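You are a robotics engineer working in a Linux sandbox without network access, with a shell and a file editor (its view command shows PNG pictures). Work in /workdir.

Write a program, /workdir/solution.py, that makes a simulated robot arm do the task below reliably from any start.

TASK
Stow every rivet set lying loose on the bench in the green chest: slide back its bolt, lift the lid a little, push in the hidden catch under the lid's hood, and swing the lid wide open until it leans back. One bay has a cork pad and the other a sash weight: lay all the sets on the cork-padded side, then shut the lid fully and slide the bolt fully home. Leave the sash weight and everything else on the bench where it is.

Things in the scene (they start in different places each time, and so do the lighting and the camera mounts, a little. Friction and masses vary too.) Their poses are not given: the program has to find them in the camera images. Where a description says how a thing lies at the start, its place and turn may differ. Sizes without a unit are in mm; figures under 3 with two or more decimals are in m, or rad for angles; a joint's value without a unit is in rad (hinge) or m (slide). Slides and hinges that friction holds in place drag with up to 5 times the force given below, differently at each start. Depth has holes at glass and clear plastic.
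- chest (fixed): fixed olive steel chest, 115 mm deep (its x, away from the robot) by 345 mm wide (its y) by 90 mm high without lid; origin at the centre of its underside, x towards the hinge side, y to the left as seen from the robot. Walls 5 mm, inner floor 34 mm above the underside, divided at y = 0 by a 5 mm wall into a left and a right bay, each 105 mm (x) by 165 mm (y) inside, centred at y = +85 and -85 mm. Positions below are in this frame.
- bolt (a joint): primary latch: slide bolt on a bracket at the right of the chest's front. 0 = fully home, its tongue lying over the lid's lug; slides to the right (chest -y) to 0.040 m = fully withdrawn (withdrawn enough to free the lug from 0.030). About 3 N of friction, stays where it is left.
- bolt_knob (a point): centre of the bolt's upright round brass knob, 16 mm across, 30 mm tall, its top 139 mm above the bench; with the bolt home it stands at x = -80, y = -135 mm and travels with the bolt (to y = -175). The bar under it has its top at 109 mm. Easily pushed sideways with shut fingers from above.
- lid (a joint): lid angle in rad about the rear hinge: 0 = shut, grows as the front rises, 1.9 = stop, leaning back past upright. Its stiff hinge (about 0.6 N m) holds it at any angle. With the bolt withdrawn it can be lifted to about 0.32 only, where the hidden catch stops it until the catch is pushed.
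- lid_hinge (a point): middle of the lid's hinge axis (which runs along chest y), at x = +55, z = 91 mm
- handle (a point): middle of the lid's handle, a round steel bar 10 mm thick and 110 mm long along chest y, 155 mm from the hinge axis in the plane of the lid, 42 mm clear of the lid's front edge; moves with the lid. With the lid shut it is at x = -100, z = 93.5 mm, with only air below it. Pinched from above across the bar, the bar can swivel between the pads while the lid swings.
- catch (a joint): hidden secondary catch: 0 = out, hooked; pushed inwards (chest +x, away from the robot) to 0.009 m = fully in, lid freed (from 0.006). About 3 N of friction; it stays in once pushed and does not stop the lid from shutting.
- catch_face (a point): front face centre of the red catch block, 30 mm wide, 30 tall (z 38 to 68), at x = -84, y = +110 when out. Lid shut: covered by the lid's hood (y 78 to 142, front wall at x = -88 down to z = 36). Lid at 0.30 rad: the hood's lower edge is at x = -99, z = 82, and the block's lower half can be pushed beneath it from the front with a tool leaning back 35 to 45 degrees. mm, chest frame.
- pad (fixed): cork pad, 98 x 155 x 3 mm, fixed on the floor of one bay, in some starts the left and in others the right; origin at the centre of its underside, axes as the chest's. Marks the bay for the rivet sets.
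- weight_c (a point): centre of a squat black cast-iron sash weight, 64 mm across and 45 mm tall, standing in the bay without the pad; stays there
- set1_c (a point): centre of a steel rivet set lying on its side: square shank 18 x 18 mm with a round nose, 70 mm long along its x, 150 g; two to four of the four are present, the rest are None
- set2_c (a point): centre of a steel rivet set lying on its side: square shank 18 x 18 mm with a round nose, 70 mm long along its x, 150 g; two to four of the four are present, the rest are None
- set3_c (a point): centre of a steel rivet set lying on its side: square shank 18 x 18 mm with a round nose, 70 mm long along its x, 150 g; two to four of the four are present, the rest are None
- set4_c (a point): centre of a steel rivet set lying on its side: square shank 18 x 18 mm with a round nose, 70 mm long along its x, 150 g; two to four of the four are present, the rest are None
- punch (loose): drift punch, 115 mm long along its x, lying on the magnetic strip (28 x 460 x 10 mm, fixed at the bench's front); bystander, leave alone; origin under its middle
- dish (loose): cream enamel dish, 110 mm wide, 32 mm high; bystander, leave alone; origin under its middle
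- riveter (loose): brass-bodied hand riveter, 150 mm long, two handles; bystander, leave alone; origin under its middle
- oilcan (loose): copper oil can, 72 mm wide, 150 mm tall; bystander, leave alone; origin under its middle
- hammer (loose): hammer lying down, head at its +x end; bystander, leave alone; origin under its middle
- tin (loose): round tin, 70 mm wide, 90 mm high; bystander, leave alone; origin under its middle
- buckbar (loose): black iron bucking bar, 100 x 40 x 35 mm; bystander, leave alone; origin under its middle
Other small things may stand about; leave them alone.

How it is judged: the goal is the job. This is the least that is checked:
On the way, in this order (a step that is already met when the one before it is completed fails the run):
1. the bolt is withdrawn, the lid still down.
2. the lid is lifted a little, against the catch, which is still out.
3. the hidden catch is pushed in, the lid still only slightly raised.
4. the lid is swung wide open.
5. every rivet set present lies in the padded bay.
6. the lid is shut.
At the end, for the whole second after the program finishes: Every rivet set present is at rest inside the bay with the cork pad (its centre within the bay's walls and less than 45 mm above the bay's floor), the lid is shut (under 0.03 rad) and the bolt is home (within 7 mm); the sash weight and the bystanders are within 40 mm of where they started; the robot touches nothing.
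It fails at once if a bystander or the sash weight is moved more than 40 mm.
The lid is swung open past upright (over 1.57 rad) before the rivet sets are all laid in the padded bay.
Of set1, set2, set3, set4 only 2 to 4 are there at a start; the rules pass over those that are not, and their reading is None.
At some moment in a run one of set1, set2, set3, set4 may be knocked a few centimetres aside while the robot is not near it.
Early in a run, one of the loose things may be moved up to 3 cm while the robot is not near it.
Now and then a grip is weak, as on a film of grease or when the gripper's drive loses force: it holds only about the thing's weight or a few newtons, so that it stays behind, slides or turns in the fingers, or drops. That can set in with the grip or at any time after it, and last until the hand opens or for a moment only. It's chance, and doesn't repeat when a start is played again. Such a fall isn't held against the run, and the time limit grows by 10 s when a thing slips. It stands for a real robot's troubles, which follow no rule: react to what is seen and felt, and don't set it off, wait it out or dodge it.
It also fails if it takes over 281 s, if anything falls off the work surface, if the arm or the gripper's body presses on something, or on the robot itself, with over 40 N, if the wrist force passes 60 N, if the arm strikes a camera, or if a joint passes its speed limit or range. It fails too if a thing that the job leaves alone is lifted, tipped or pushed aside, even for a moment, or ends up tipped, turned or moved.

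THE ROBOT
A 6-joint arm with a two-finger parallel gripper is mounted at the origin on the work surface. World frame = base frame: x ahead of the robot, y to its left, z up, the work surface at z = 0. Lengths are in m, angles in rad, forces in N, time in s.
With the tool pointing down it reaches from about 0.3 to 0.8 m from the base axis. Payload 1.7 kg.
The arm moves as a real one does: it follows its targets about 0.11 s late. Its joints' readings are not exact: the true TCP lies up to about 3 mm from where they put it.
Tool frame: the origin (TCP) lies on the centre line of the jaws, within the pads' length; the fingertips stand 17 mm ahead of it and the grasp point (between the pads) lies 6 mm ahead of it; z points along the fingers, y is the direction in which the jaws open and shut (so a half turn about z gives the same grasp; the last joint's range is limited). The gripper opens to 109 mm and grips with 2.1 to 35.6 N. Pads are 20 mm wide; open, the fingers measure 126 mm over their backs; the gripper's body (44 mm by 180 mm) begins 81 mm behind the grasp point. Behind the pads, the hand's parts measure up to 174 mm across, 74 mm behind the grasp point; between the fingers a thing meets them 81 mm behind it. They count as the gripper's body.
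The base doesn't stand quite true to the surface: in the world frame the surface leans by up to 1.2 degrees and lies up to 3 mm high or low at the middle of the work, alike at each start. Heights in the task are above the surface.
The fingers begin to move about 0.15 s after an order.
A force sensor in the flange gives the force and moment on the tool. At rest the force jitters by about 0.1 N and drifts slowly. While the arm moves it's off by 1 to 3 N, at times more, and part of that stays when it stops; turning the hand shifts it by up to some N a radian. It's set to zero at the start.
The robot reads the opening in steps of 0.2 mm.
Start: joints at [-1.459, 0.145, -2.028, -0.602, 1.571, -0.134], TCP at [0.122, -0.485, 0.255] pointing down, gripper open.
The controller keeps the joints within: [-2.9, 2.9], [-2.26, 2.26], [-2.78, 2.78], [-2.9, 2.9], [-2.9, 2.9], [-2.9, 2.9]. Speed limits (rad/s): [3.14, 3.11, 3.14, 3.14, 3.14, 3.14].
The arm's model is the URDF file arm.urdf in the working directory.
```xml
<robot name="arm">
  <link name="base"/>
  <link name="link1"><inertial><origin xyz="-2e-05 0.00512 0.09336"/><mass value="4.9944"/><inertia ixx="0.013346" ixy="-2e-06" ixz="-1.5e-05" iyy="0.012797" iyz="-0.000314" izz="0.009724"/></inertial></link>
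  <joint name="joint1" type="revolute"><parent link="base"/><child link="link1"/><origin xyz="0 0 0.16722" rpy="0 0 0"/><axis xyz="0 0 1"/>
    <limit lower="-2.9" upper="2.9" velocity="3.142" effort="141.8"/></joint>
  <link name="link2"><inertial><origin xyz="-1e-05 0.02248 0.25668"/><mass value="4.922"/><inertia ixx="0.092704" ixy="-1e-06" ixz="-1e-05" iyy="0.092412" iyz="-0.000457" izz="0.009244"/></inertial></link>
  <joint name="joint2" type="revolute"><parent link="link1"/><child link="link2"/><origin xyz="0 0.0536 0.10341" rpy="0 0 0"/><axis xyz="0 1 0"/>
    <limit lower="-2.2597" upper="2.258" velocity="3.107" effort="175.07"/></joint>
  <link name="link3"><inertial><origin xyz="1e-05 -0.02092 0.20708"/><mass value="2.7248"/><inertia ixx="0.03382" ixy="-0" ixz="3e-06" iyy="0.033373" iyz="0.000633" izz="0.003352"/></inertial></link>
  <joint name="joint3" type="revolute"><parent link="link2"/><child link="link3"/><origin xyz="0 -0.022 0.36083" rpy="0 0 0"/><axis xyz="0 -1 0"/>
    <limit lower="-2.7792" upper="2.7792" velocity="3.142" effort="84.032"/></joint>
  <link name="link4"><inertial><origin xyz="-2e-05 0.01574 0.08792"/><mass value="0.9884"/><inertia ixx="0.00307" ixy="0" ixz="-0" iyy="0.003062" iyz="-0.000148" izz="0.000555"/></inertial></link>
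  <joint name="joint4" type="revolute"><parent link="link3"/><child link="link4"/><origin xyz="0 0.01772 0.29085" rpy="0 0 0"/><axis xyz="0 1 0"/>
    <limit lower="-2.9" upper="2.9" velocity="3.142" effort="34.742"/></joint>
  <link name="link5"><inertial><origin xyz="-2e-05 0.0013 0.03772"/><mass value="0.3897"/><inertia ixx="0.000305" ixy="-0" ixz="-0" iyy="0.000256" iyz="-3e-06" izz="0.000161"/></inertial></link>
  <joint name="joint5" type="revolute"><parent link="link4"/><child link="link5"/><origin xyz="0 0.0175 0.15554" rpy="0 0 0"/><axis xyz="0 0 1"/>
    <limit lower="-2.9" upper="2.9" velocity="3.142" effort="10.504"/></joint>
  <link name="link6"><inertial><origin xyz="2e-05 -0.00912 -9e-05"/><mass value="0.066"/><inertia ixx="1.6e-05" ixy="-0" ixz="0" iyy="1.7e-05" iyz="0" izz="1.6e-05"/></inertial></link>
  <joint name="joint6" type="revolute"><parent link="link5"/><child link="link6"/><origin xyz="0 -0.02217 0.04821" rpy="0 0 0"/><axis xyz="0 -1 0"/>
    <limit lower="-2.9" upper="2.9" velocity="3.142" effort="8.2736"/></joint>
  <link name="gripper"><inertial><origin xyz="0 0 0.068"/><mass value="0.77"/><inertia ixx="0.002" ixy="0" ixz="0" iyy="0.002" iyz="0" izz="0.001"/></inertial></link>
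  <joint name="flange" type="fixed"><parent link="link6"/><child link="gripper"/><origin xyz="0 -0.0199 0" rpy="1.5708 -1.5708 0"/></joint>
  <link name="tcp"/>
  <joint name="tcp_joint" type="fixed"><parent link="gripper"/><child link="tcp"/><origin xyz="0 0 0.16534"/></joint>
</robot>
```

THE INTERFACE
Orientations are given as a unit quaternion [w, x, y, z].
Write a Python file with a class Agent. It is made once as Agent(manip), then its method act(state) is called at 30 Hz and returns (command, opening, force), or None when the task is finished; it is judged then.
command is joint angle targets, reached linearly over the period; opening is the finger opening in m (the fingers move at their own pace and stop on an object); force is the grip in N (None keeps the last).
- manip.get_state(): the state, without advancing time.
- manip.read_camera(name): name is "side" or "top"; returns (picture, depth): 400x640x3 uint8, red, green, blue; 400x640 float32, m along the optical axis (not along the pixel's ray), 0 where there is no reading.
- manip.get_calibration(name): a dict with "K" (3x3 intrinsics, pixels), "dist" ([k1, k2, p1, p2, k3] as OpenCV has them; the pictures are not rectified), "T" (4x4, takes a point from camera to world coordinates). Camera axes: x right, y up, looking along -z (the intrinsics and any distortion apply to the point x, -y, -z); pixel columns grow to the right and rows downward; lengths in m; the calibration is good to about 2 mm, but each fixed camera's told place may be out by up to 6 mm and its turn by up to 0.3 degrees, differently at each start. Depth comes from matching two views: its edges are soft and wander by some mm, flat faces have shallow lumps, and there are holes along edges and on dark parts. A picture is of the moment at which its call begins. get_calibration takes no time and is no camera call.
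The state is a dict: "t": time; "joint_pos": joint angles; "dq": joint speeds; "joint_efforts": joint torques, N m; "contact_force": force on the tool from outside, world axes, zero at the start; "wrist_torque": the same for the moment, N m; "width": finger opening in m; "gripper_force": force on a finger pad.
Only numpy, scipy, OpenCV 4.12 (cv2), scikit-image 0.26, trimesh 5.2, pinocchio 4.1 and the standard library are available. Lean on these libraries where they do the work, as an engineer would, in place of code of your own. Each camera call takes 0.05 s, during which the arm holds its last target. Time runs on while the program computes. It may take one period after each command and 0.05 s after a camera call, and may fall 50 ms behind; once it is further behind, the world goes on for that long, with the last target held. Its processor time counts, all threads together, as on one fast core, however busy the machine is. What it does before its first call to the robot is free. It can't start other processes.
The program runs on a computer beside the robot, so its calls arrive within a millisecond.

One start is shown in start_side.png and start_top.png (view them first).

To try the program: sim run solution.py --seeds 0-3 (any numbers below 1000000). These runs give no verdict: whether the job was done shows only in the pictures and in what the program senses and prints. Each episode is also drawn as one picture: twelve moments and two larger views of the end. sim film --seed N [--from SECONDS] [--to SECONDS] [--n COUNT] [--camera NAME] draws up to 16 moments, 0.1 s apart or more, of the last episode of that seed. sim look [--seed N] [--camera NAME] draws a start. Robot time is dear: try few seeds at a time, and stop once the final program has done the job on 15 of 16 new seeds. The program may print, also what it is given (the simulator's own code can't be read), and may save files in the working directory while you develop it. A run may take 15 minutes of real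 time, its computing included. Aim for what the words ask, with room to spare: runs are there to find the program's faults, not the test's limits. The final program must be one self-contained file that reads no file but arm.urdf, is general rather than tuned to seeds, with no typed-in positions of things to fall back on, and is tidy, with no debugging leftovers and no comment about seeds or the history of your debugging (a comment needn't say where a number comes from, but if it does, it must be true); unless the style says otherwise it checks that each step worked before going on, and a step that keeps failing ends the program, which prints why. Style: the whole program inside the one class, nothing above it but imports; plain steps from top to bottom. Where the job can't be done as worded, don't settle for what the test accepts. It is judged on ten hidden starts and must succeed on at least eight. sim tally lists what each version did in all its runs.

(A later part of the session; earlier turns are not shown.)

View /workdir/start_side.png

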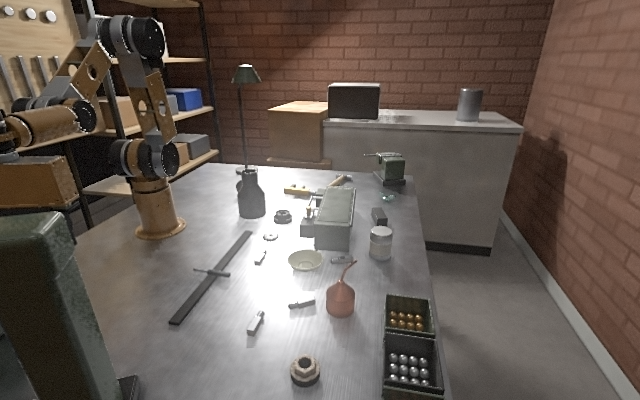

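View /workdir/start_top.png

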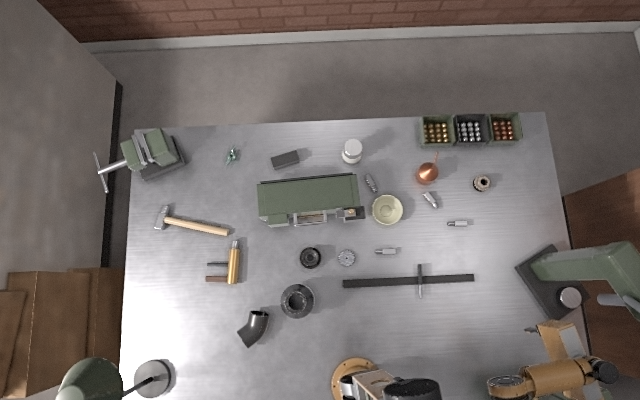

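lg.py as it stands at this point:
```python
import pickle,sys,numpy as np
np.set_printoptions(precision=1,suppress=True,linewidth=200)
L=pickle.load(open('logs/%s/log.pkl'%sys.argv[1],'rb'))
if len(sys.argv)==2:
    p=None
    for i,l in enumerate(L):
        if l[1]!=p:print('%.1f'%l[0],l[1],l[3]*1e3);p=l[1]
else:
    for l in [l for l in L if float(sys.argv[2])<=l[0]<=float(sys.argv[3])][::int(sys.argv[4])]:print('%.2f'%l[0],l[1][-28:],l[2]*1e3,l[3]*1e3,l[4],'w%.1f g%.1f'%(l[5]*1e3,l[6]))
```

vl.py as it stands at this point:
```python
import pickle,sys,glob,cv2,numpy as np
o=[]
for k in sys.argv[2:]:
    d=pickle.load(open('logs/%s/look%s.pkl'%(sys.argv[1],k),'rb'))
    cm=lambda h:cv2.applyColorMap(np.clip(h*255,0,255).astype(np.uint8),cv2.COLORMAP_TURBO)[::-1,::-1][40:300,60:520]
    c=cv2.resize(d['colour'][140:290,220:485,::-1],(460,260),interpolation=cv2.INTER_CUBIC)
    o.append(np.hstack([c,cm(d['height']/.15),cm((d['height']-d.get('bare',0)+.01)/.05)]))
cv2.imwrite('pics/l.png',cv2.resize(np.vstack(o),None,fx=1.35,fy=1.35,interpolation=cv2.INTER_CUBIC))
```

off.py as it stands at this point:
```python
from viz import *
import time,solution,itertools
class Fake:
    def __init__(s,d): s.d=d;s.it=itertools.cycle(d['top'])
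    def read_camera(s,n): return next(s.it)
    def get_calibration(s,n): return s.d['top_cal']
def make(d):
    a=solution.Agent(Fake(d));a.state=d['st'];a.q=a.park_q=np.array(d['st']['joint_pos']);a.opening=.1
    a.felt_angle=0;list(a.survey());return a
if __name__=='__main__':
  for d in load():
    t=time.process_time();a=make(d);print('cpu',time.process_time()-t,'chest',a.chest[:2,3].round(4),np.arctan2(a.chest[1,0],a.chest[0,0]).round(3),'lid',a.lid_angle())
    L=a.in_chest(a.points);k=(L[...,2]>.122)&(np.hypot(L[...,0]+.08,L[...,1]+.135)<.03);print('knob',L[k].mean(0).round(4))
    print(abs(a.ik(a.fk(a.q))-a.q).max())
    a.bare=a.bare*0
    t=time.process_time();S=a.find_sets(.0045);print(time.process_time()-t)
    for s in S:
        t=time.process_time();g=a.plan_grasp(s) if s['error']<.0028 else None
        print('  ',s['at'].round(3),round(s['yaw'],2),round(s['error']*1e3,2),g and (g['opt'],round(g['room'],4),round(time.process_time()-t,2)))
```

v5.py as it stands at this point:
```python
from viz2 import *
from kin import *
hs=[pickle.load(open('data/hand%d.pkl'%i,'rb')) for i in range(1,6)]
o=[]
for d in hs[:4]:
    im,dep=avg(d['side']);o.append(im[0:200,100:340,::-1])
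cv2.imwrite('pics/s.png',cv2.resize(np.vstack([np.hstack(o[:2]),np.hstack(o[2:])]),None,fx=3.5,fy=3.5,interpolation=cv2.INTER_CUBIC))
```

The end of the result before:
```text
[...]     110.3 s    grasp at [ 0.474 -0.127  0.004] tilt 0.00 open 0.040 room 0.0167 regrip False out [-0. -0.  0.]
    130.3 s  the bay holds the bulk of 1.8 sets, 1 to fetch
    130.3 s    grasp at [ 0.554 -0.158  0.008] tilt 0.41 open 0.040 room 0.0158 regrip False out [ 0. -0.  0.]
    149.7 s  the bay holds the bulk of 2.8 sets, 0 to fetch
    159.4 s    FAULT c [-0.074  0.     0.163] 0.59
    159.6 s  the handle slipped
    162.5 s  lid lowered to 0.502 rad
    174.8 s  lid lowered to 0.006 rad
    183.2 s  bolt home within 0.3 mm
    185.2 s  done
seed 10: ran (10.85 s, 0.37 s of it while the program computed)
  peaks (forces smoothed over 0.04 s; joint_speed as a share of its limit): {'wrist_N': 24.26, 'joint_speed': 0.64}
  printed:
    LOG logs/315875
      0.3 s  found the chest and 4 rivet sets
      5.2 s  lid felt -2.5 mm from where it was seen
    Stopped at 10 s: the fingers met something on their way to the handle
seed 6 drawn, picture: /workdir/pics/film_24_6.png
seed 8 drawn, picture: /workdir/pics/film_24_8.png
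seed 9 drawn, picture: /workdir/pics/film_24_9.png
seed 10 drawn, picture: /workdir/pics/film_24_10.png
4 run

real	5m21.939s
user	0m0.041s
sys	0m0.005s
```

```bash
cd /workdir; python3 lg.py 319383 67.2 68.6 3; python3 lg.py 319383 74.8 77 2;echo; python3 lg.py 319383 83.5 88 4; echo; python3 lg.py 315875 7 10 4; python3 vl.py 319383 0 4 6 8
```

View /workdir/pics/l.png

View /workdir/pics/film_24_10.png

```text
67.21 free_and_open_lid/swing_lid [-56.6   0.  181.8] [-67.1   0.  170.2] [-18.4  -2.3   1.1] w9.4 g35.0
67.31 free_and_open_lid/swing_lid [-51.3   0.  187.6] [-61.7  -0.  176.8] [-17.6  -1.9   0.7] w9.4 g35.0
67.41 free_and_open_lid/swing_lid [-45.6   0.  193.1] [-56.2  -0.  183.1] [-14.3  -2.8  -1.5] w9.4 g35.0
67.51 free_and_open_lid/swing_lid [-39.7   0.  198.3] [-50.4  -0.  189. ] [-15.7  -0.6   1.6] w9.4 g35.0
67.61 free_and_open_lid/swing_lid [-33.4   0.  203.1] [-44.2  -0.1 194.7] [-8.  -1.8 -7.2] w9.4 g35.0
67.71 free_and_open_lid/swing_lid [-26.7   0.  207.3] [-37.1  -0.  201.7] [-5.   1.3 -5.4] w16.9 g2.8
67.81 _and_open_lid/swing_lid/wait [-34.6  -0.  204. ] [-30.7  -0.  207.5] [-3.   0.1 -3.6] w28.0 g2.5
67.91 _and_open_lid/swing_lid/wait [-34.6  -0.  204. ] [-31.8   0.1 206.6] [-0.2  0.8 -1.2] w29.8 g0.0
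68.01 /swing_lid/open_fingers/wait [-34.6  -0.  204. ] [-33.6   0.3 204.9] [ 0.4  0.6 -0.7] w30.0 g0.0
68.11 /swing_lid/open_fingers/wait [-34.6  -0.  204. ] [-34.    0.4 204.5] [ 0.4  0.3 -0.7] w25.2 g0.0
68.21 /swing_lid/open_fingers/wait [-34.6  -0.  204. ] [-34.2   0.4 204.3] [ 0.6  0.4 -0.5] w33.9 g0.0
68.31 open_lid/swing_lid/rise/line [-34.6  -0.  205.1] [-34.4   0.4 204.1] [ 0.7  0.2 -0.4] w35.7 g0.0
68.41 open_lid/swing_lid/rise/line [-34.6  -0.  211. ] [-34.3   0.4 204.7] [ 0.6  0.5 -1.4] w35.9 g0.0
68.51 open_lid/swing_lid/rise/line [-34.6  -0.  222.2] [-35.8   0.6 207.1] [ 0.   0.3 -1.7] w36.1 g0.0
74.81 d/swing_lid/lower_to/guarded [-37.5   0.  202.6] [-37.5   0.  204.9] [ 0.5 -0.2  0.6] w36.1 g0.0
74.88 d/swing_lid/lower_to/guarded [-37.5   0.  201.4] [-37.5   0.1 203.7] [ 1.1 -0.3  0.6] w36.1 g0.0
74.94 d/swing_lid/lower_to/guarded [-37.5   0.  200.2] [-37.5   0.1 202.5] [ 1.  -0.7  1. ] w36.1 g0.0
75.01 d/swing_lid/lower_to/guarded [-37.5   0.  199. ] [-37.5   0.1 201.3] [-0.1 -0.1  0.3] w36.1 g0.0
75.08 d/swing_lid/lower_to/guarded [-37.5   0.  197.8] [-37.5   0.  200.1] [ 0.5 -0.  -0.1] w36.1 g0.0
75.14 d/swing_lid/lower_to/guarded [-37.5   0.  196.6] [-37.5   0.  198.9] [0.7 0.  0.5] w36.1 g0.0
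75.21 d/swing_lid/lower_to/guarded [-37.5   0.  196.4] [-37.5   0.  197.7] [ 0.9 -0.7  0.8] w36.1 g0.0
75.28 d/swing_lid/lower_to/guarded [-37.5   0.  196.4] [-37.6   0.  196.6] [ 1.1 -0.5  0.4] w36.1 g0.0
75.34 d/swing_lid/lower_to/guarded [-37.5   0.  196.4] [-37.7   0.  196.1] [ 0.8 -0.3  0.7] w36.1 g0.0
75.41 open_lid/swing_lid/tare/wait [-37.5   0.  196.4] [-37.6   0.  196.1] [1.2 0.1 0.8] w36.1 g0.0
75.47 open_lid/swing_lid/tare/wait [-37.5   0.  196.4] [-37.6   0.  196.2] [ 0.9 -0.3  1. ] w36.1 g0.0
75.54 open_lid/swing_lid/tare/wait [-37.5   0.  196.4] [-37.6   0.  196.2] [1.  0.2 0.8] w36.1 g0.0
75.61 open_lid/swing_lid/tare/wait [-37.5   0.  196.4] [-37.6   0.  196.2] [ 1. -0.  1.] w36.1 g0.0
75.67 _and_open_lid/swing_lid/tare [-37.5   0.  196.4] [-37.6   0.  196.2] [ 1.  -0.   0.8] w36.1 g0.0
75.74 swing_lid/close_fingers/wait [-37.5   0.  196.4] [-37.6   0.  196.2] [ 0. -0. -0.] w36.1 g0.0
75.81 swing_lid/close_fingers/wait [-37.5   0.  196.4] [-37.6   0.  196.2] [-0.1 -0.2  0.2] w36.1 g0.0
75.88 swing_lid/close_fingers/wait [-37.5   0.  196.4] [-37.6   0.  196.2] [0.1 0.  0.2] w36.1 g0.0
75.94 swing_lid/close_fingers/wait [-37.5   0.  196.4] [-37.6   0.  196.2] [ 0.1 -0.   0.1] w32.6 g0.0
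76.01 swing_lid/close_fingers/wait [-37.5   0.  196.4] [-37.6   0.  196.2] [ 0.  -0.   0.2] w23.9 g0.0
76.08 swing_lid/close_fingers/wait [-37.5   0.  196.4] [-37.6   0.  196.2] [-3.4  0.7  2.3] w14.0 g2.6
76.14 swing_lid/close_fingers/wait [-37.5   0.  196.4] [-37.5  -0.  197.2] [-41.3   1.3  38.4] w9.4 g35.0
76.21 swing_lid/close_fingers/wait [-37.5   0.  196.4] [-37.5  -0.  197.3] [-32.7   0.4  28.8] w9.4 g35.0
76.28 _and_open_lid/swing_lid/wait [-37.5  -0.  197.3] [-37.5  -0.  197.3] [-32.8   0.3  28.8] w9.4 g35.0
76.34 _and_open_lid/swing_lid/wait [-37.5  -0.  197.3] [-37.5  -0.1 197.3] [-30.1   0.8  29.3] w9.4 g35.0
76.41 _and_open_lid/swing_lid/wait [-37.5  -0.  197.3] [-37.5  -0.1 197.3] [-30.    1.2  29.1] w9.4 g35.0
76.47 /swing_lid/open_fingers/wait [-37.5  -0.  197.3] [-37.5  -0.1 197.3] [-29.8   1.5  29.3] w9.4 g35.0
76.54 /swing_lid/open_fingers/wait [-37.5  -0.  197.3] [-37.5  -0.1 197.3] [-30.    1.6  29.5] w9.4 g35.0
76.61 /swing_lid/open_fingers/wait [-37.5  -0.  197.3] [-37.5  -0.  197.3] [-17.3   0.8  16.4] w10.1 g8.5
76.67 /swing_lid/open_fingers/wait [-37.5  -0.  197.3] [-37.6   0.  197. ] [-0.1  0.3 -0.9] w16.9 g0.0
76.74 n_lid/swing_lid/open_fingers [-37.5  -0.  197.3] [-37.6   0.  197. ] [-0.4  0.2 -1.3] w26.5 g0.0
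76.81 n_lid/swing_lid/open_fingers [-37.5  -0.  197.3] [-37.5   0.  197. ] [ 0.   0.3 -1. ] w33.5 g0.0
76.88 open_lid/swing_lid/rise/line [-37.5  -0.  197.6] [-37.5   0.  197.1] [ 0.2  0.1 -0.9] w35.3 g0.0
76.94 open_lid/swing_lid/rise/line [-37.5  -0.  199.7] [-37.6   0.  197. ] [-0.1  0.1 -1. ] w35.9 g0.0

83.51 d/swing_lid/lower_to/guarded [-35.6  -0.  202.2] [-35.6   0.  204.5] [ 0.6  0.3 -0.1] w36.1 g0.0
83.64 d/swing_lid/lower_to/guarded [-35.6   0.  199.8] [-35.6   0.  202.1] [ 1.3  0.3 -0.5] w36.1 g0.0
83.78 d/swing_lid/lower_to/guarded [-35.6   0.  197.8] [-35.6   0.  199.7] [ 0.5  0.2 -0.2] w36.1 g0.0
83.91 d/swing_lid/lower_to/guarded [-35.6   0.  197.8] [-35.8   0.  197.7] [ 1.4  0.4 -0.1] w36.1 g0.0
84.04 open_lid/swing_lid/tare/wait [-35.6   0.  197.8] [-35.7   0.  197.6] [ 1.1  0.8 -0. ] w36.1 g0.0
84.17 open_lid/swing_lid/tare/wait [-35.6   0.  197.8] [-35.7   0.  197.6] [ 1.2  0.5 -0.2] w36.1 g0.0
84.31 _and_open_lid/swing_lid/tare [-35.6   0.  197.8] [-35.7   0.  197.6] [ 1.1  0.8 -0.1] w36.1 g0.0
84.44 swing_lid/close_fingers/wait [-35.6   0.  197.8] [-35.7   0.  197.6] [0.1 0.2 0.1] w36.1 g0.0
84.58 swing_lid/close_fingers/wait [-35.6   0.  197.8] [-35.7   0.  197.6] [-0.1  0.1 -0.1] w28.5 g0.0
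84.71 swing_lid/close_fingers/wait [-35.6   0.  197.8] [-35.6  -0.1 198.2] [-48.3   1.5  56.5] w9.6 g35.2
84.84 free_and_open_lid/swing_lid [-35.7   0.  198.1] [-35.5  -0.  198.6] [-30.1  -0.9  28.4] w9.4 g35.0
84.97 free_and_open_lid/swing_lid [-35.2  -0.  200.1] [-35.5  -0.  198.6] [-29.9  -1.1  28.2] w9.4 g35.0
85.11 free_and_open_lid/swing_lid [-34.5   0.  202. ] [-35.6  -0.  198.7] [-8.2 -2.9 10.5] w9.4 g35.0
85.24 free_and_open_lid/swing_lid [-33.3   0.  203.2] [-35.7   0.  198.8] [-4.7 -3.3  3.3] w9.4 g35.0
85.38 free_and_open_lid/swing_lid [-32.    0.  204.3] [-35.8   0.  198.8] [-7.5 -3.4  1.4] w9.4 g35.0
85.51 free_and_open_lid/swing_lid [-30.5   0.  205.6] [-35.8   0.  198.9] [-9.4 -3.  -2.1] w9.4 g35.0
85.64 free_and_open_lid/swing_lid [-28.4  -0.  206.6] [-35.1   0.  199.6] [  0.   -4.5 -14.8] w9.4 g35.0
85.78 free_and_open_lid/swing_lid [-25.4   0.  207.1] [-32.8   0.  201.2] [  1.2  -3.2 -20.3] w9.4 g35.0
85.91 free_and_open_lid/swing_lid [-22.1   0.  208.3] [-28.    0.  204.4] [ -2.8  -3.  -15. ] w9.4 g35.0
86.04 free_and_open_lid/swing_lid [-18.3   0.  209.9] [-23.1  -0.  207.5] [ -5.9  -3.2 -10.2] w9.4 g35.0
86.17 free_and_open_lid/swing_lid [-13.7   0.  212.1] [-18.7  -0.  210.1] [-8.3 -2.7 -6.6] w9.4 g35.0
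86.31 free_and_open_lid/swing_lid [ -8.2  -0.  214.7] [-13.9  -0.  212.7] [-10.4  -4.3  -4. ] w9.4 g35.0
86.44 free_and_open_lid/swing_lid [ -1.3   0.  217.5] [ -8.2  -0.1 215.6] [-9.7 -4.1 -3.6] w9.4 g35.0
86.58 free_and_open_lid/swing_lid [  7.2   0.  220.6] [ -1.1  -0.1 218.8] [-9.7 -2.3 -2.2] w9.4 g35.0
86.71 free_and_open_lid/swing_lid [ 17.1   0.  223.6] [  7.6  -0.1 222.2] [-10.1  -2.2  -0.6] w9.4 g35.0
86.84 free_and_open_lid/swing_lid [ 27.3   0.  225.8] [ 17.6  -0.1 225.4] [-10.7  -3.8   0.2] w9.4 g35.0
86.97 free_and_open_lid/swing_lid [ 37.5   0.  227.4] [ 27.9  -0.1 227.9] [-10.7  -3.7   0.1] w9.4 g35.0
87.11 free_and_open_lid/swing_lid [ 47.9   0.  228.3] [ 38.4  -0.2 229.8] [-10.2  -3.6   0.9] w9.4 g35.0
87.24 free_and_open_lid/swing_lid [ 58.4   0.  228.6] [ 48.9  -0.2 230.9] [-9.6 -2.4  1.4] w9.4 g35.0
87.38 free_and_open_lid/swing_lid [ 68.3  -0.  228. ] [ 59.5  -0.2 231.3] [-9.6 -3.7  0.2] w9.4 g35.0
87.51 free_and_open_lid/swing_lid [ 76.5   0.  227.2] [ 69.6  -0.2 231.1] [-7.9 -2.6  2.7] w9.4 g35.0
87.64 free_and_open_lid/swing_lid [ 83.1   0.  226.2] [ 77.9  -0.2 230.3] [-9.  -3.   2.8] w9.4 g35.0
87.78 free_and_open_lid/swing_lid [ 88.5   0.  225.1] [ 84.7  -0.2 229.4] [-8.  -2.8  2.3] w9.4 g35.0
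87.91 free_and_open_lid/swing_lid [ 92.9   0.  224.1] [ 90.1  -0.2 228.5] [-8.8 -3.4  2.7] w9.4 g35.0

7.02 touch_up_chest_pose/line [-116.1    0.   125. ] [-101.7   -0.3  124.3] [ 1.6  1.  -1. ] w0.4 g0.0
7.15 touch_up_chest_pose/line [-124.9    0.   125. ] [-115.1   -0.2  124.4] [ 2.7  0.6 -2.5] w0.4 g0.0
7.28 touch_up_chest_pose/line [-128.8    0.   125. ] [-123.9   -0.2  124.4] [ 1.3 -1.  -0.2] w0.4 g0.0
7.42 touch_up_chest_pose/line [-129.5    0.   125. ] [-128.    -0.2  124.5] [ 1.6  0.9 -0.3] w0.4 g0.0
7.55 _up_chest_pose/lower_to/line [-129.5   -0.   121.3] [-128.8   -0.   124.8] [ 1.1  0.5 -0.4] w0.4 g0.0
7.68 _up_chest_pose/lower_to/line [-129.5    0.   112.4] [-127.6    0.7  124.3] [2.4 0.4 0.3] w0.4 g0.0
7.82 e/lower_to/guarded/tare/wait [-129.5    0.   110.5] [-129.     0.2  114.2] [ 1.7  0.9 -0.7] w0.4 g0.0
7.95 e/lower_to/guarded/tare/wait [-129.5    0.   110.5] [-130.    -0.1  109.8] [0.6 0.9 0.1] w0.4 g0.0
8.08 t_pose/lower_to/guarded/tare [-129.5    0.   110.5] [-129.6    0.   110.2] [1.1 0.7 0.1] w0.4 g0.0
8.22 _chest_pose/lower_to/guarded [-129.5    0.   109.3] [-129.5    0.1  110.2] [-0.3 -0.2 -0.1] w0.4 g0.0
8.35 _chest_pose/lower_to/guarded [-129.5    0.   106.9] [-128.9    0.2  110.5] [ 0.4 -0.4  0.7] w0.4 g0.0
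8.48 _chest_pose/lower_to/guarded [-129.5    0.   104.5] [-129.2    0.1  107.7] [ 0.7 -0.   0.3] w0.4 g0.0
8.62 _chest_pose/lower_to/guarded [-129.5    0.   102.1] [-129.5    0.   104.6] [-0.1 -0.2  1.2] w0.4 g0.0
8.75 _chest_pose/lower_to/guarded [-129.5    0.    99.7] [-129.5   -0.   102.1] [-0.  -0.3 -0.3] w0.4 g0.0
8.88 _chest_pose/lower_to/guarded [-129.5    0.    97.3] [-129.5    0.    99.7] [-0.5 -0.3 -0.2] w0.4 g0.0
9.02 _chest_pose/lower_to/guarded [-129.5    0.    94.9] [-129.5    0.    97.3] [ 0.7 -0.3  0.1] w0.4 g0.0
9.15 _chest_pose/lower_to/guarded [-129.5   -0.    92.5] [-129.5    0.    94.9] [ 0.7 -0.5 -0.1] w0.4 g0.0
9.28 _chest_pose/lower_to/guarded [-129.5    0.    90.1] [-129.5    0.    92.5] [ 0.4 -0.3 -1.5] w0.4 g0.0
9.42 _chest_pose/lower_to/guarded [-129.5    0.    87.7] [-129.5    0.    90.1] [ 0.8 -0.7 -0.6] w0.4 g0.0
9.55  [-128.9    0.3   88.3] [-128.9    0.3   88.3] [-1.3 -0.7 13. ] w0.4 g0.0
```

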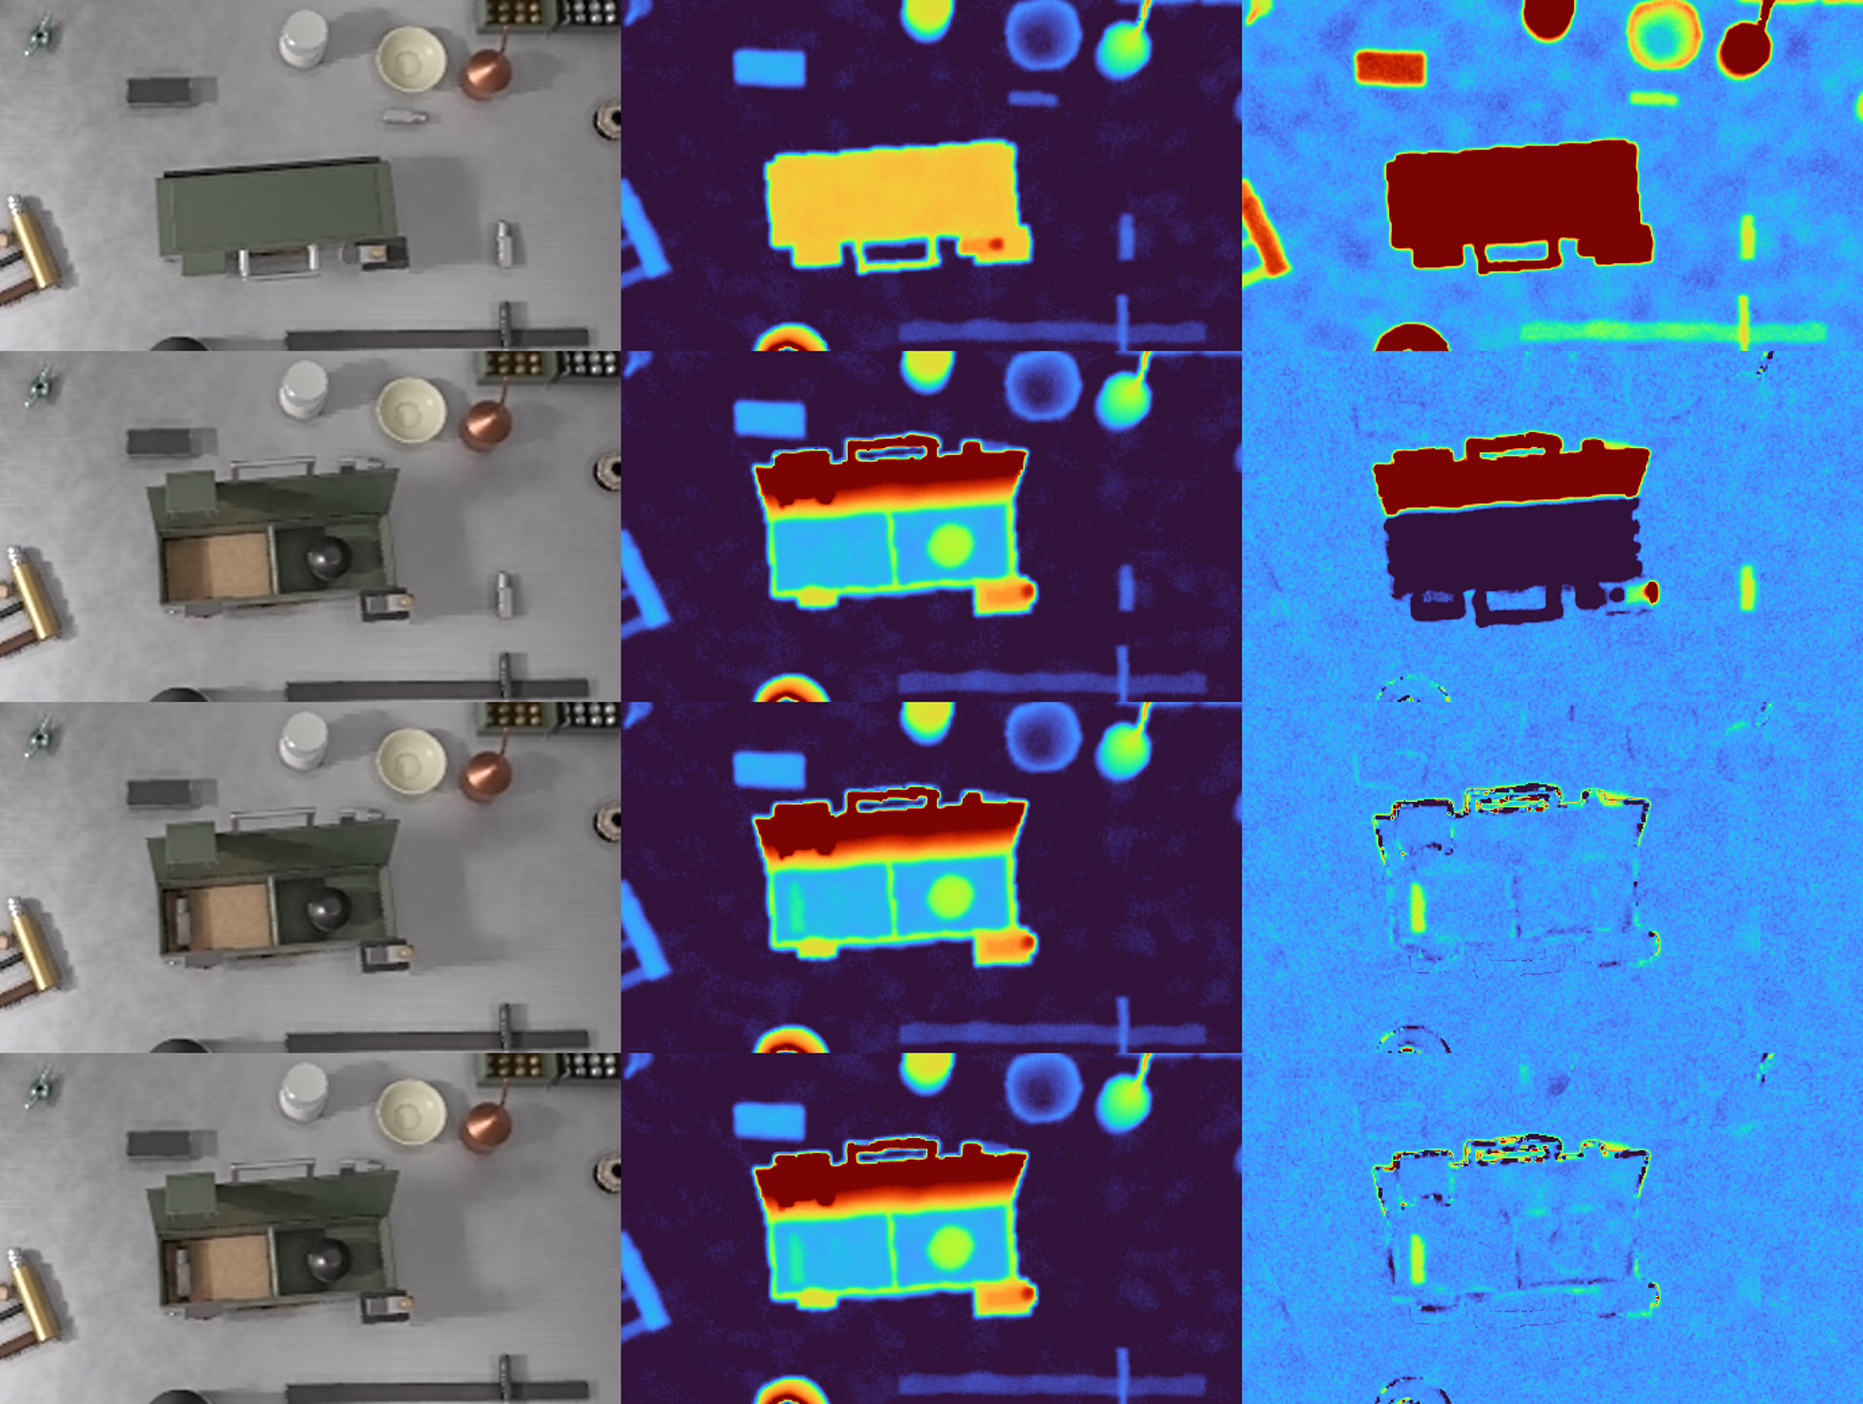

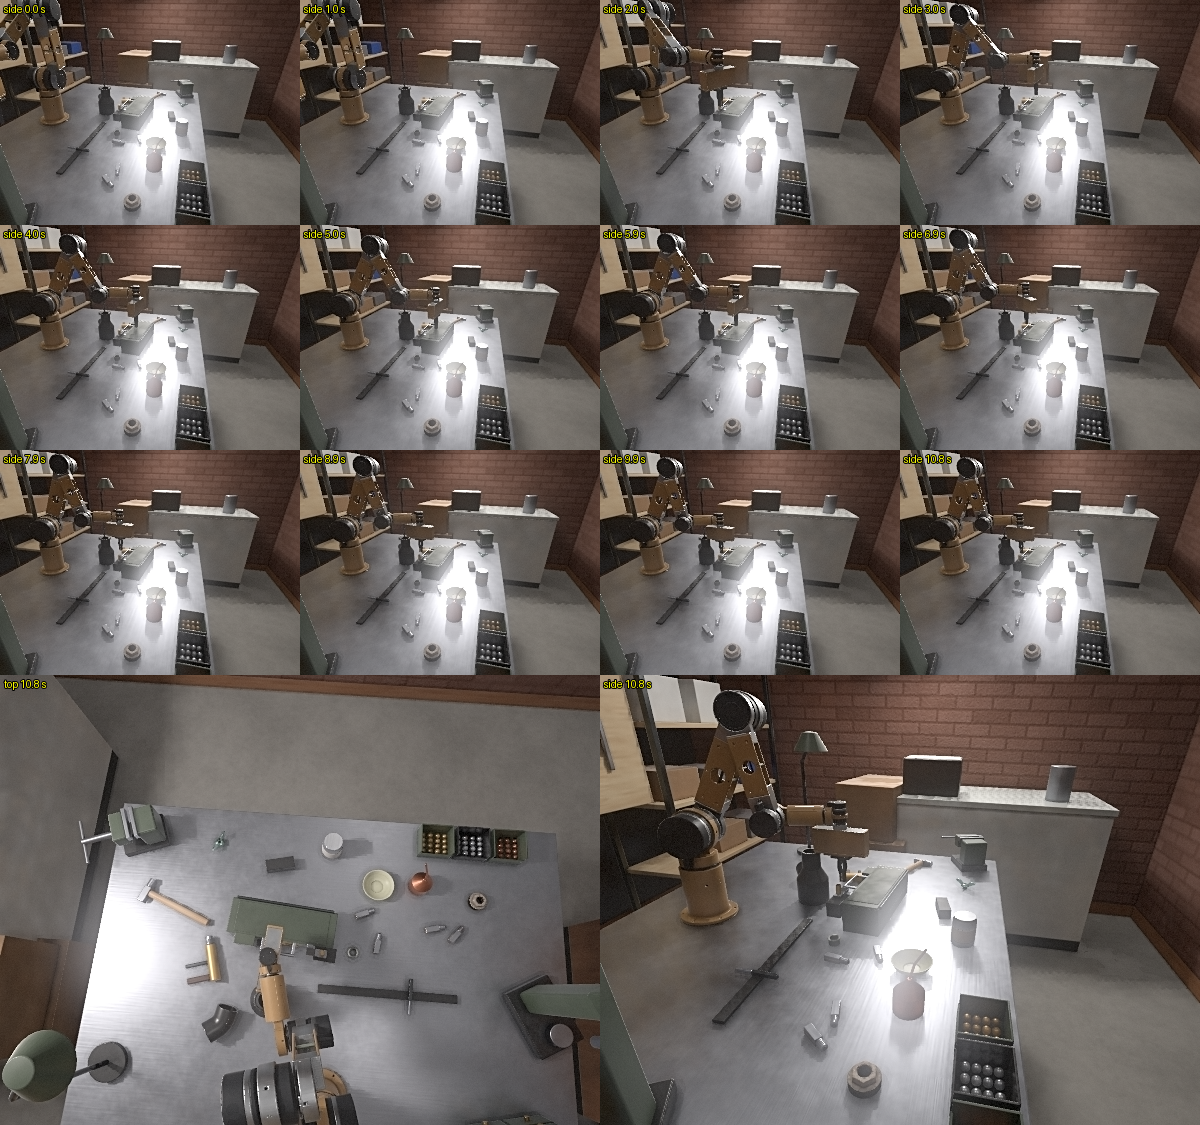

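```bash
cd /workdir; rm -f logs/*/look[1-9]*.pkl.tmp; cat > cap2.py <<'E'
import numpy as np, pickle, time
class Agent:
    def __init__(s, m): s.m=m
    def act(s, st):
        f=[s.m.read_camera('top') for _ in range(8)];D=np.array([x[1] for x in f]);n=(D>0).sum(0)
        d={'st':st,'top':[(f[0][0],(D.sum(0)/np.maximum(n,1)).astype(np.float32))],'top_cal':s.m.get_calibration('top')}
        k=round(1e6*d['top_cal']['T'][0,3]);print(k);pickle.dump(d,open('data/s_%d.pkl'%k,'wb'))
E
sim run cap2.py --seeds 8-47 | grep -E "^seed|^ +[0-9]+$" | paste - - | awk '{print $2,$NF}' | tr -d : > seeds.txt
cat > t3.py <<'E'
from off import *
import io,contextlib
def starts():
    for ln in open('seeds.txt'):
        sd,k=ln.split()
        if not k.isdigit():continue
        with contextlib.redirect_stdout(io.StringIO()): a=make(pickle.load(open('data/s_%s.pkl'%k,'rb')))
        yield sd,a
if __name__=='__main__':
  ims=[]
  for sd,a in starts():
    a.bare*=0;S=a.find_sets(.0045)
    try:a.plan_catch();c='ok'
    except RuntimeError:c='NOCATCH'
    print(sd,a.chest[:2,3].round(3),np.arctan2(a.chest[1,0],a.chest[0,0]).round(2),c,[round(s['error']*1e3,1).item() for s in S],[round(a.plan_grasp(s)['room']*1e3).__int__() for s in a.first_sets],'lee',sum(1 for s in a.first_sets if a.in_chest(s['at'])[0]>.055 and abs(a.in_chest(s['at'])[1])<.225))
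    im=cv2.applyColorMap(np.clip(a.height/.12*255,0,255).astype(np.uint8),cv2.COLORMAP_TURBO)
    for s in a.first_sets: cv2.circle(im,(int((s['at'][1]+.56)/.002),int((s['at'][0]-.2)/.002)),24,(255,255,255),1)
    im=np.ascontiguousarray(im[::-1,::-1]);cv2.putText(im,sd,(5,40),0,1.3,(255,255,255),2);ims.append(cv2.resize(im,None,fx=.65,fy=.65,interpolation=cv2.INTER_AREA))
  cv2.imwrite('pics/s.png',np.vstack([np.hstack(ims[i:i+5]) for i in range(0,40,5)]))
E
python3 t3.py
python3 - <<'E'
import pickle,glob,numpy as np
for f in glob.glob('logs/*/log.pkl'):
    L=pickle.load(open(f,'rb'));o=[]
    for key,ax in(('shut_lid/swing_lid',None),('withdraw_bolt/push_bolt/push_to_stop/guarded',1),('push_catch/push_to_stop/guarded',0)):
        F=[np.linalg.norm(l[4][[0,2]]) if ax is None else abs(l[4][ax]) for l in L if l[1].endswith(key)];o.append(round(float(np.percentile(F,60)),1) if F else None)
    print(f,o)
E
```

View /workdir/pics/s.png

```text
8 [0.518 0.041] 0.07 ok [1.5, 1.6, 4.2] [16, 30] lee 1
9 [0.615 0.106] 0.06 ok [1.7, 1.7, 1.7, 3.7] [30, 15, 16] lee 0
10 [0.524 0.163] -0.09 ok [1.2, 1.6, 2.1, 2.3, 4.0] [18, 30, 30, 30] lee 0
11 [0.523 0.157] -0.12 ok [1.7, 2.1, 4.1] [30, 30] lee 0
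12 [0.629 0.028] -0.08 ok [1.5, 1.8, 2.0, 3.9] [22, 23, 21] lee 0
13 [0.563 0.177] -0.06 ok [1.1, 1.2, 1.3, 1.9, 4.0] [30, 30, 30, 19] lee 0
14 [0.563 0.099] 0.09 ok [1.4, 1.6, 1.7, 1.8, 3.9] [25, 24, 30, 30] lee 0
15 [0.592 0.148] -0.1 ok [1.3, 1.4, 1.4, 1.5, 4.0] [30, 20, 29, 30] lee 0
16 [0.65  0.047] -0.04 ok [1.3, 1.7, 1.7, 1.7, 3.9] [30, 21, 30, 30] lee 0
17 [0.589 0.118] -0.03 ok [1.4, 1.6, 2.1, 2.2, 3.9] [30, 30, 20, 30] lee 0
18 [0.627 0.077] -0.1 ok [1.6, 1.6, 1.9, 1.9, 3.6] [20, 13, 30, 30] lee 0
19 [0.652 0.149] -0.1 ok [1.6, 1.7, 3.8] [30, 20] lee 0
20 [0.649 0.067] -0.0 ok [1.6, 1.8, 2.0, 4.1] [30, 9, 30] lee 0
21 [ 0.665 -0.004] -0.1 ok [1.1, 1.5, 1.8, 2.1, 3.2] [30, 15, 18, 30] lee 0
22 [0.516 0.186] -0.08 ok [1.3, 2.8, 3.7] [26, 29] lee 0
23 [0.599 0.146] -0.1 ok [1.5, 1.6, 1.8, 2.2, 4.0] [30, 21, 17, 23] lee 0
24 [0.638 0.115] 0.0 ok [1.6, 1.9, 4.1] [30, 28] lee 0
25 [0.573 0.036] -0.04 ok [1.4, 1.7, 2.1, 2.2, 3.7, 4.3] [30, 30, 30, 30] lee 0
26 [ 0.653 -0.024] 0.05 ok [1.6, 1.8, 2.1, 3.9, 4.2] [26, 19, 30] lee 0
27 [0.541 0.127] -0.04 ok [1.8, 2.0, 2.0, 4.3] [30, 30, 30] lee 0
28 [0.581 0.207] -0.1 ok [1.7, 1.7, 1.9, 2.1, 3.6, 4.3] [30, 18, 19, 30] lee 0
29 [0.588 0.138] -0.05 ok [1.1, 1.5, 1.8, 2.6, 3.3] [30, 30, 30, 30] lee 0
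30 [0.617 0.213] 0.02 ok [1.5, 1.6, 2.1, 3.5] [30, 30, 30] lee 0
31 [0.571 0.085] -0.01 ok [1.6, 2.1, 3.8] [30, 30] lee 0
32 [0.59 0.15] -0.05 ok [1.5, 1.5, 1.6, 2.4, 3.6] [30, 30, 26, 6] lee 0
33 [0.627 0.197] -0.06 ok [1.3, 1.5, 1.5, 1.7, 3.6] [30, 30, 20, 23] lee 0
34 [0.554 0.111] 0.03 ok [1.5, 1.7, 4.1, 4.3] [30, 25] lee 0
35 [0.562 0.047] 0.1 ok [1.4, 2.0, 4.0] [30, 30] lee 0
36 [0.637 0.169] -0.02 ok [1.5, 1.6, 1.6, 1.9, 4.0] [30, 30, 30, 29] lee 0
37 [0.647 0.144] 0.05 ok [1.5, 1.6, 2.1, 3.9] [30, 30, 30] lee 0
38 [0.597 0.184] 0.04 ok [1.4, 1.4, 1.6, 2.4, 4.0, 4.3] [30, 30, 30, 30] lee 0
39 [0.643 0.082] -0.05 ok [1.6, 2.0] [30, 30] lee 0
40 [0.531 0.154] -0.11 ok [1.4, 1.5, 1.6, 1.9, 4.2, 4.4] [30, 19, 30, 30] lee 0
41 [0.596 0.169] 0.08 ok [1.4, 2.3, 3.7, 4.3] [30, 30] lee 0
42 [0.644 0.107] 0.04 ok [1.4, 1.6, 1.6, 1.6, 3.9] [30, 30, 30, 15] lee 0
43 [0.64 0.11] 0.08 ok [1.7, 1.9, 3.9] [30, 30] lee 0
44 [0.631 0.101] 0.12 ok [1.2, 1.7, 2.4, 3.6] [30, 30, 30] lee 0
45 [0.649 0.102] 0.08 ok [1.2, 2.3, 3.5] [30, 30] lee 0
46 [0.599 0.173] 0.03 ok [1.3, 1.4, 1.4, 1.4, 3.2] [30, 30, 30, 30] lee 0
47 [0.606 0.142] -0.09 ok [1.7, 1.9, 3.7] [30, 30] lee 0
logs/319383/log.pkl [9.0, 11.5, 7.0]
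logs/334297/log.pkl [9.4, 5.6, 12.5]
logs/319700/log.pkl [9.0, 5.1, 8.6]
logs/315875/log.pkl [None, None, None]
logs/320189/log.pkl [9.1, 9.6, 4.2]
logs/336190/log.pkl [8.5, 7.6, 3.0]
logs/304493/log.pkl [8.9, 5.2, 10.9]
logs/323276/log.pkl [9.0, 10.9, 4.3]
logs/315366/log.pkl [None, 8.5, 11.6]
logs/317510/log.pkl [8.5, 3.7, 11.0]
logs/346137/log.pkl [9.1, 3.9, 9.1]
```

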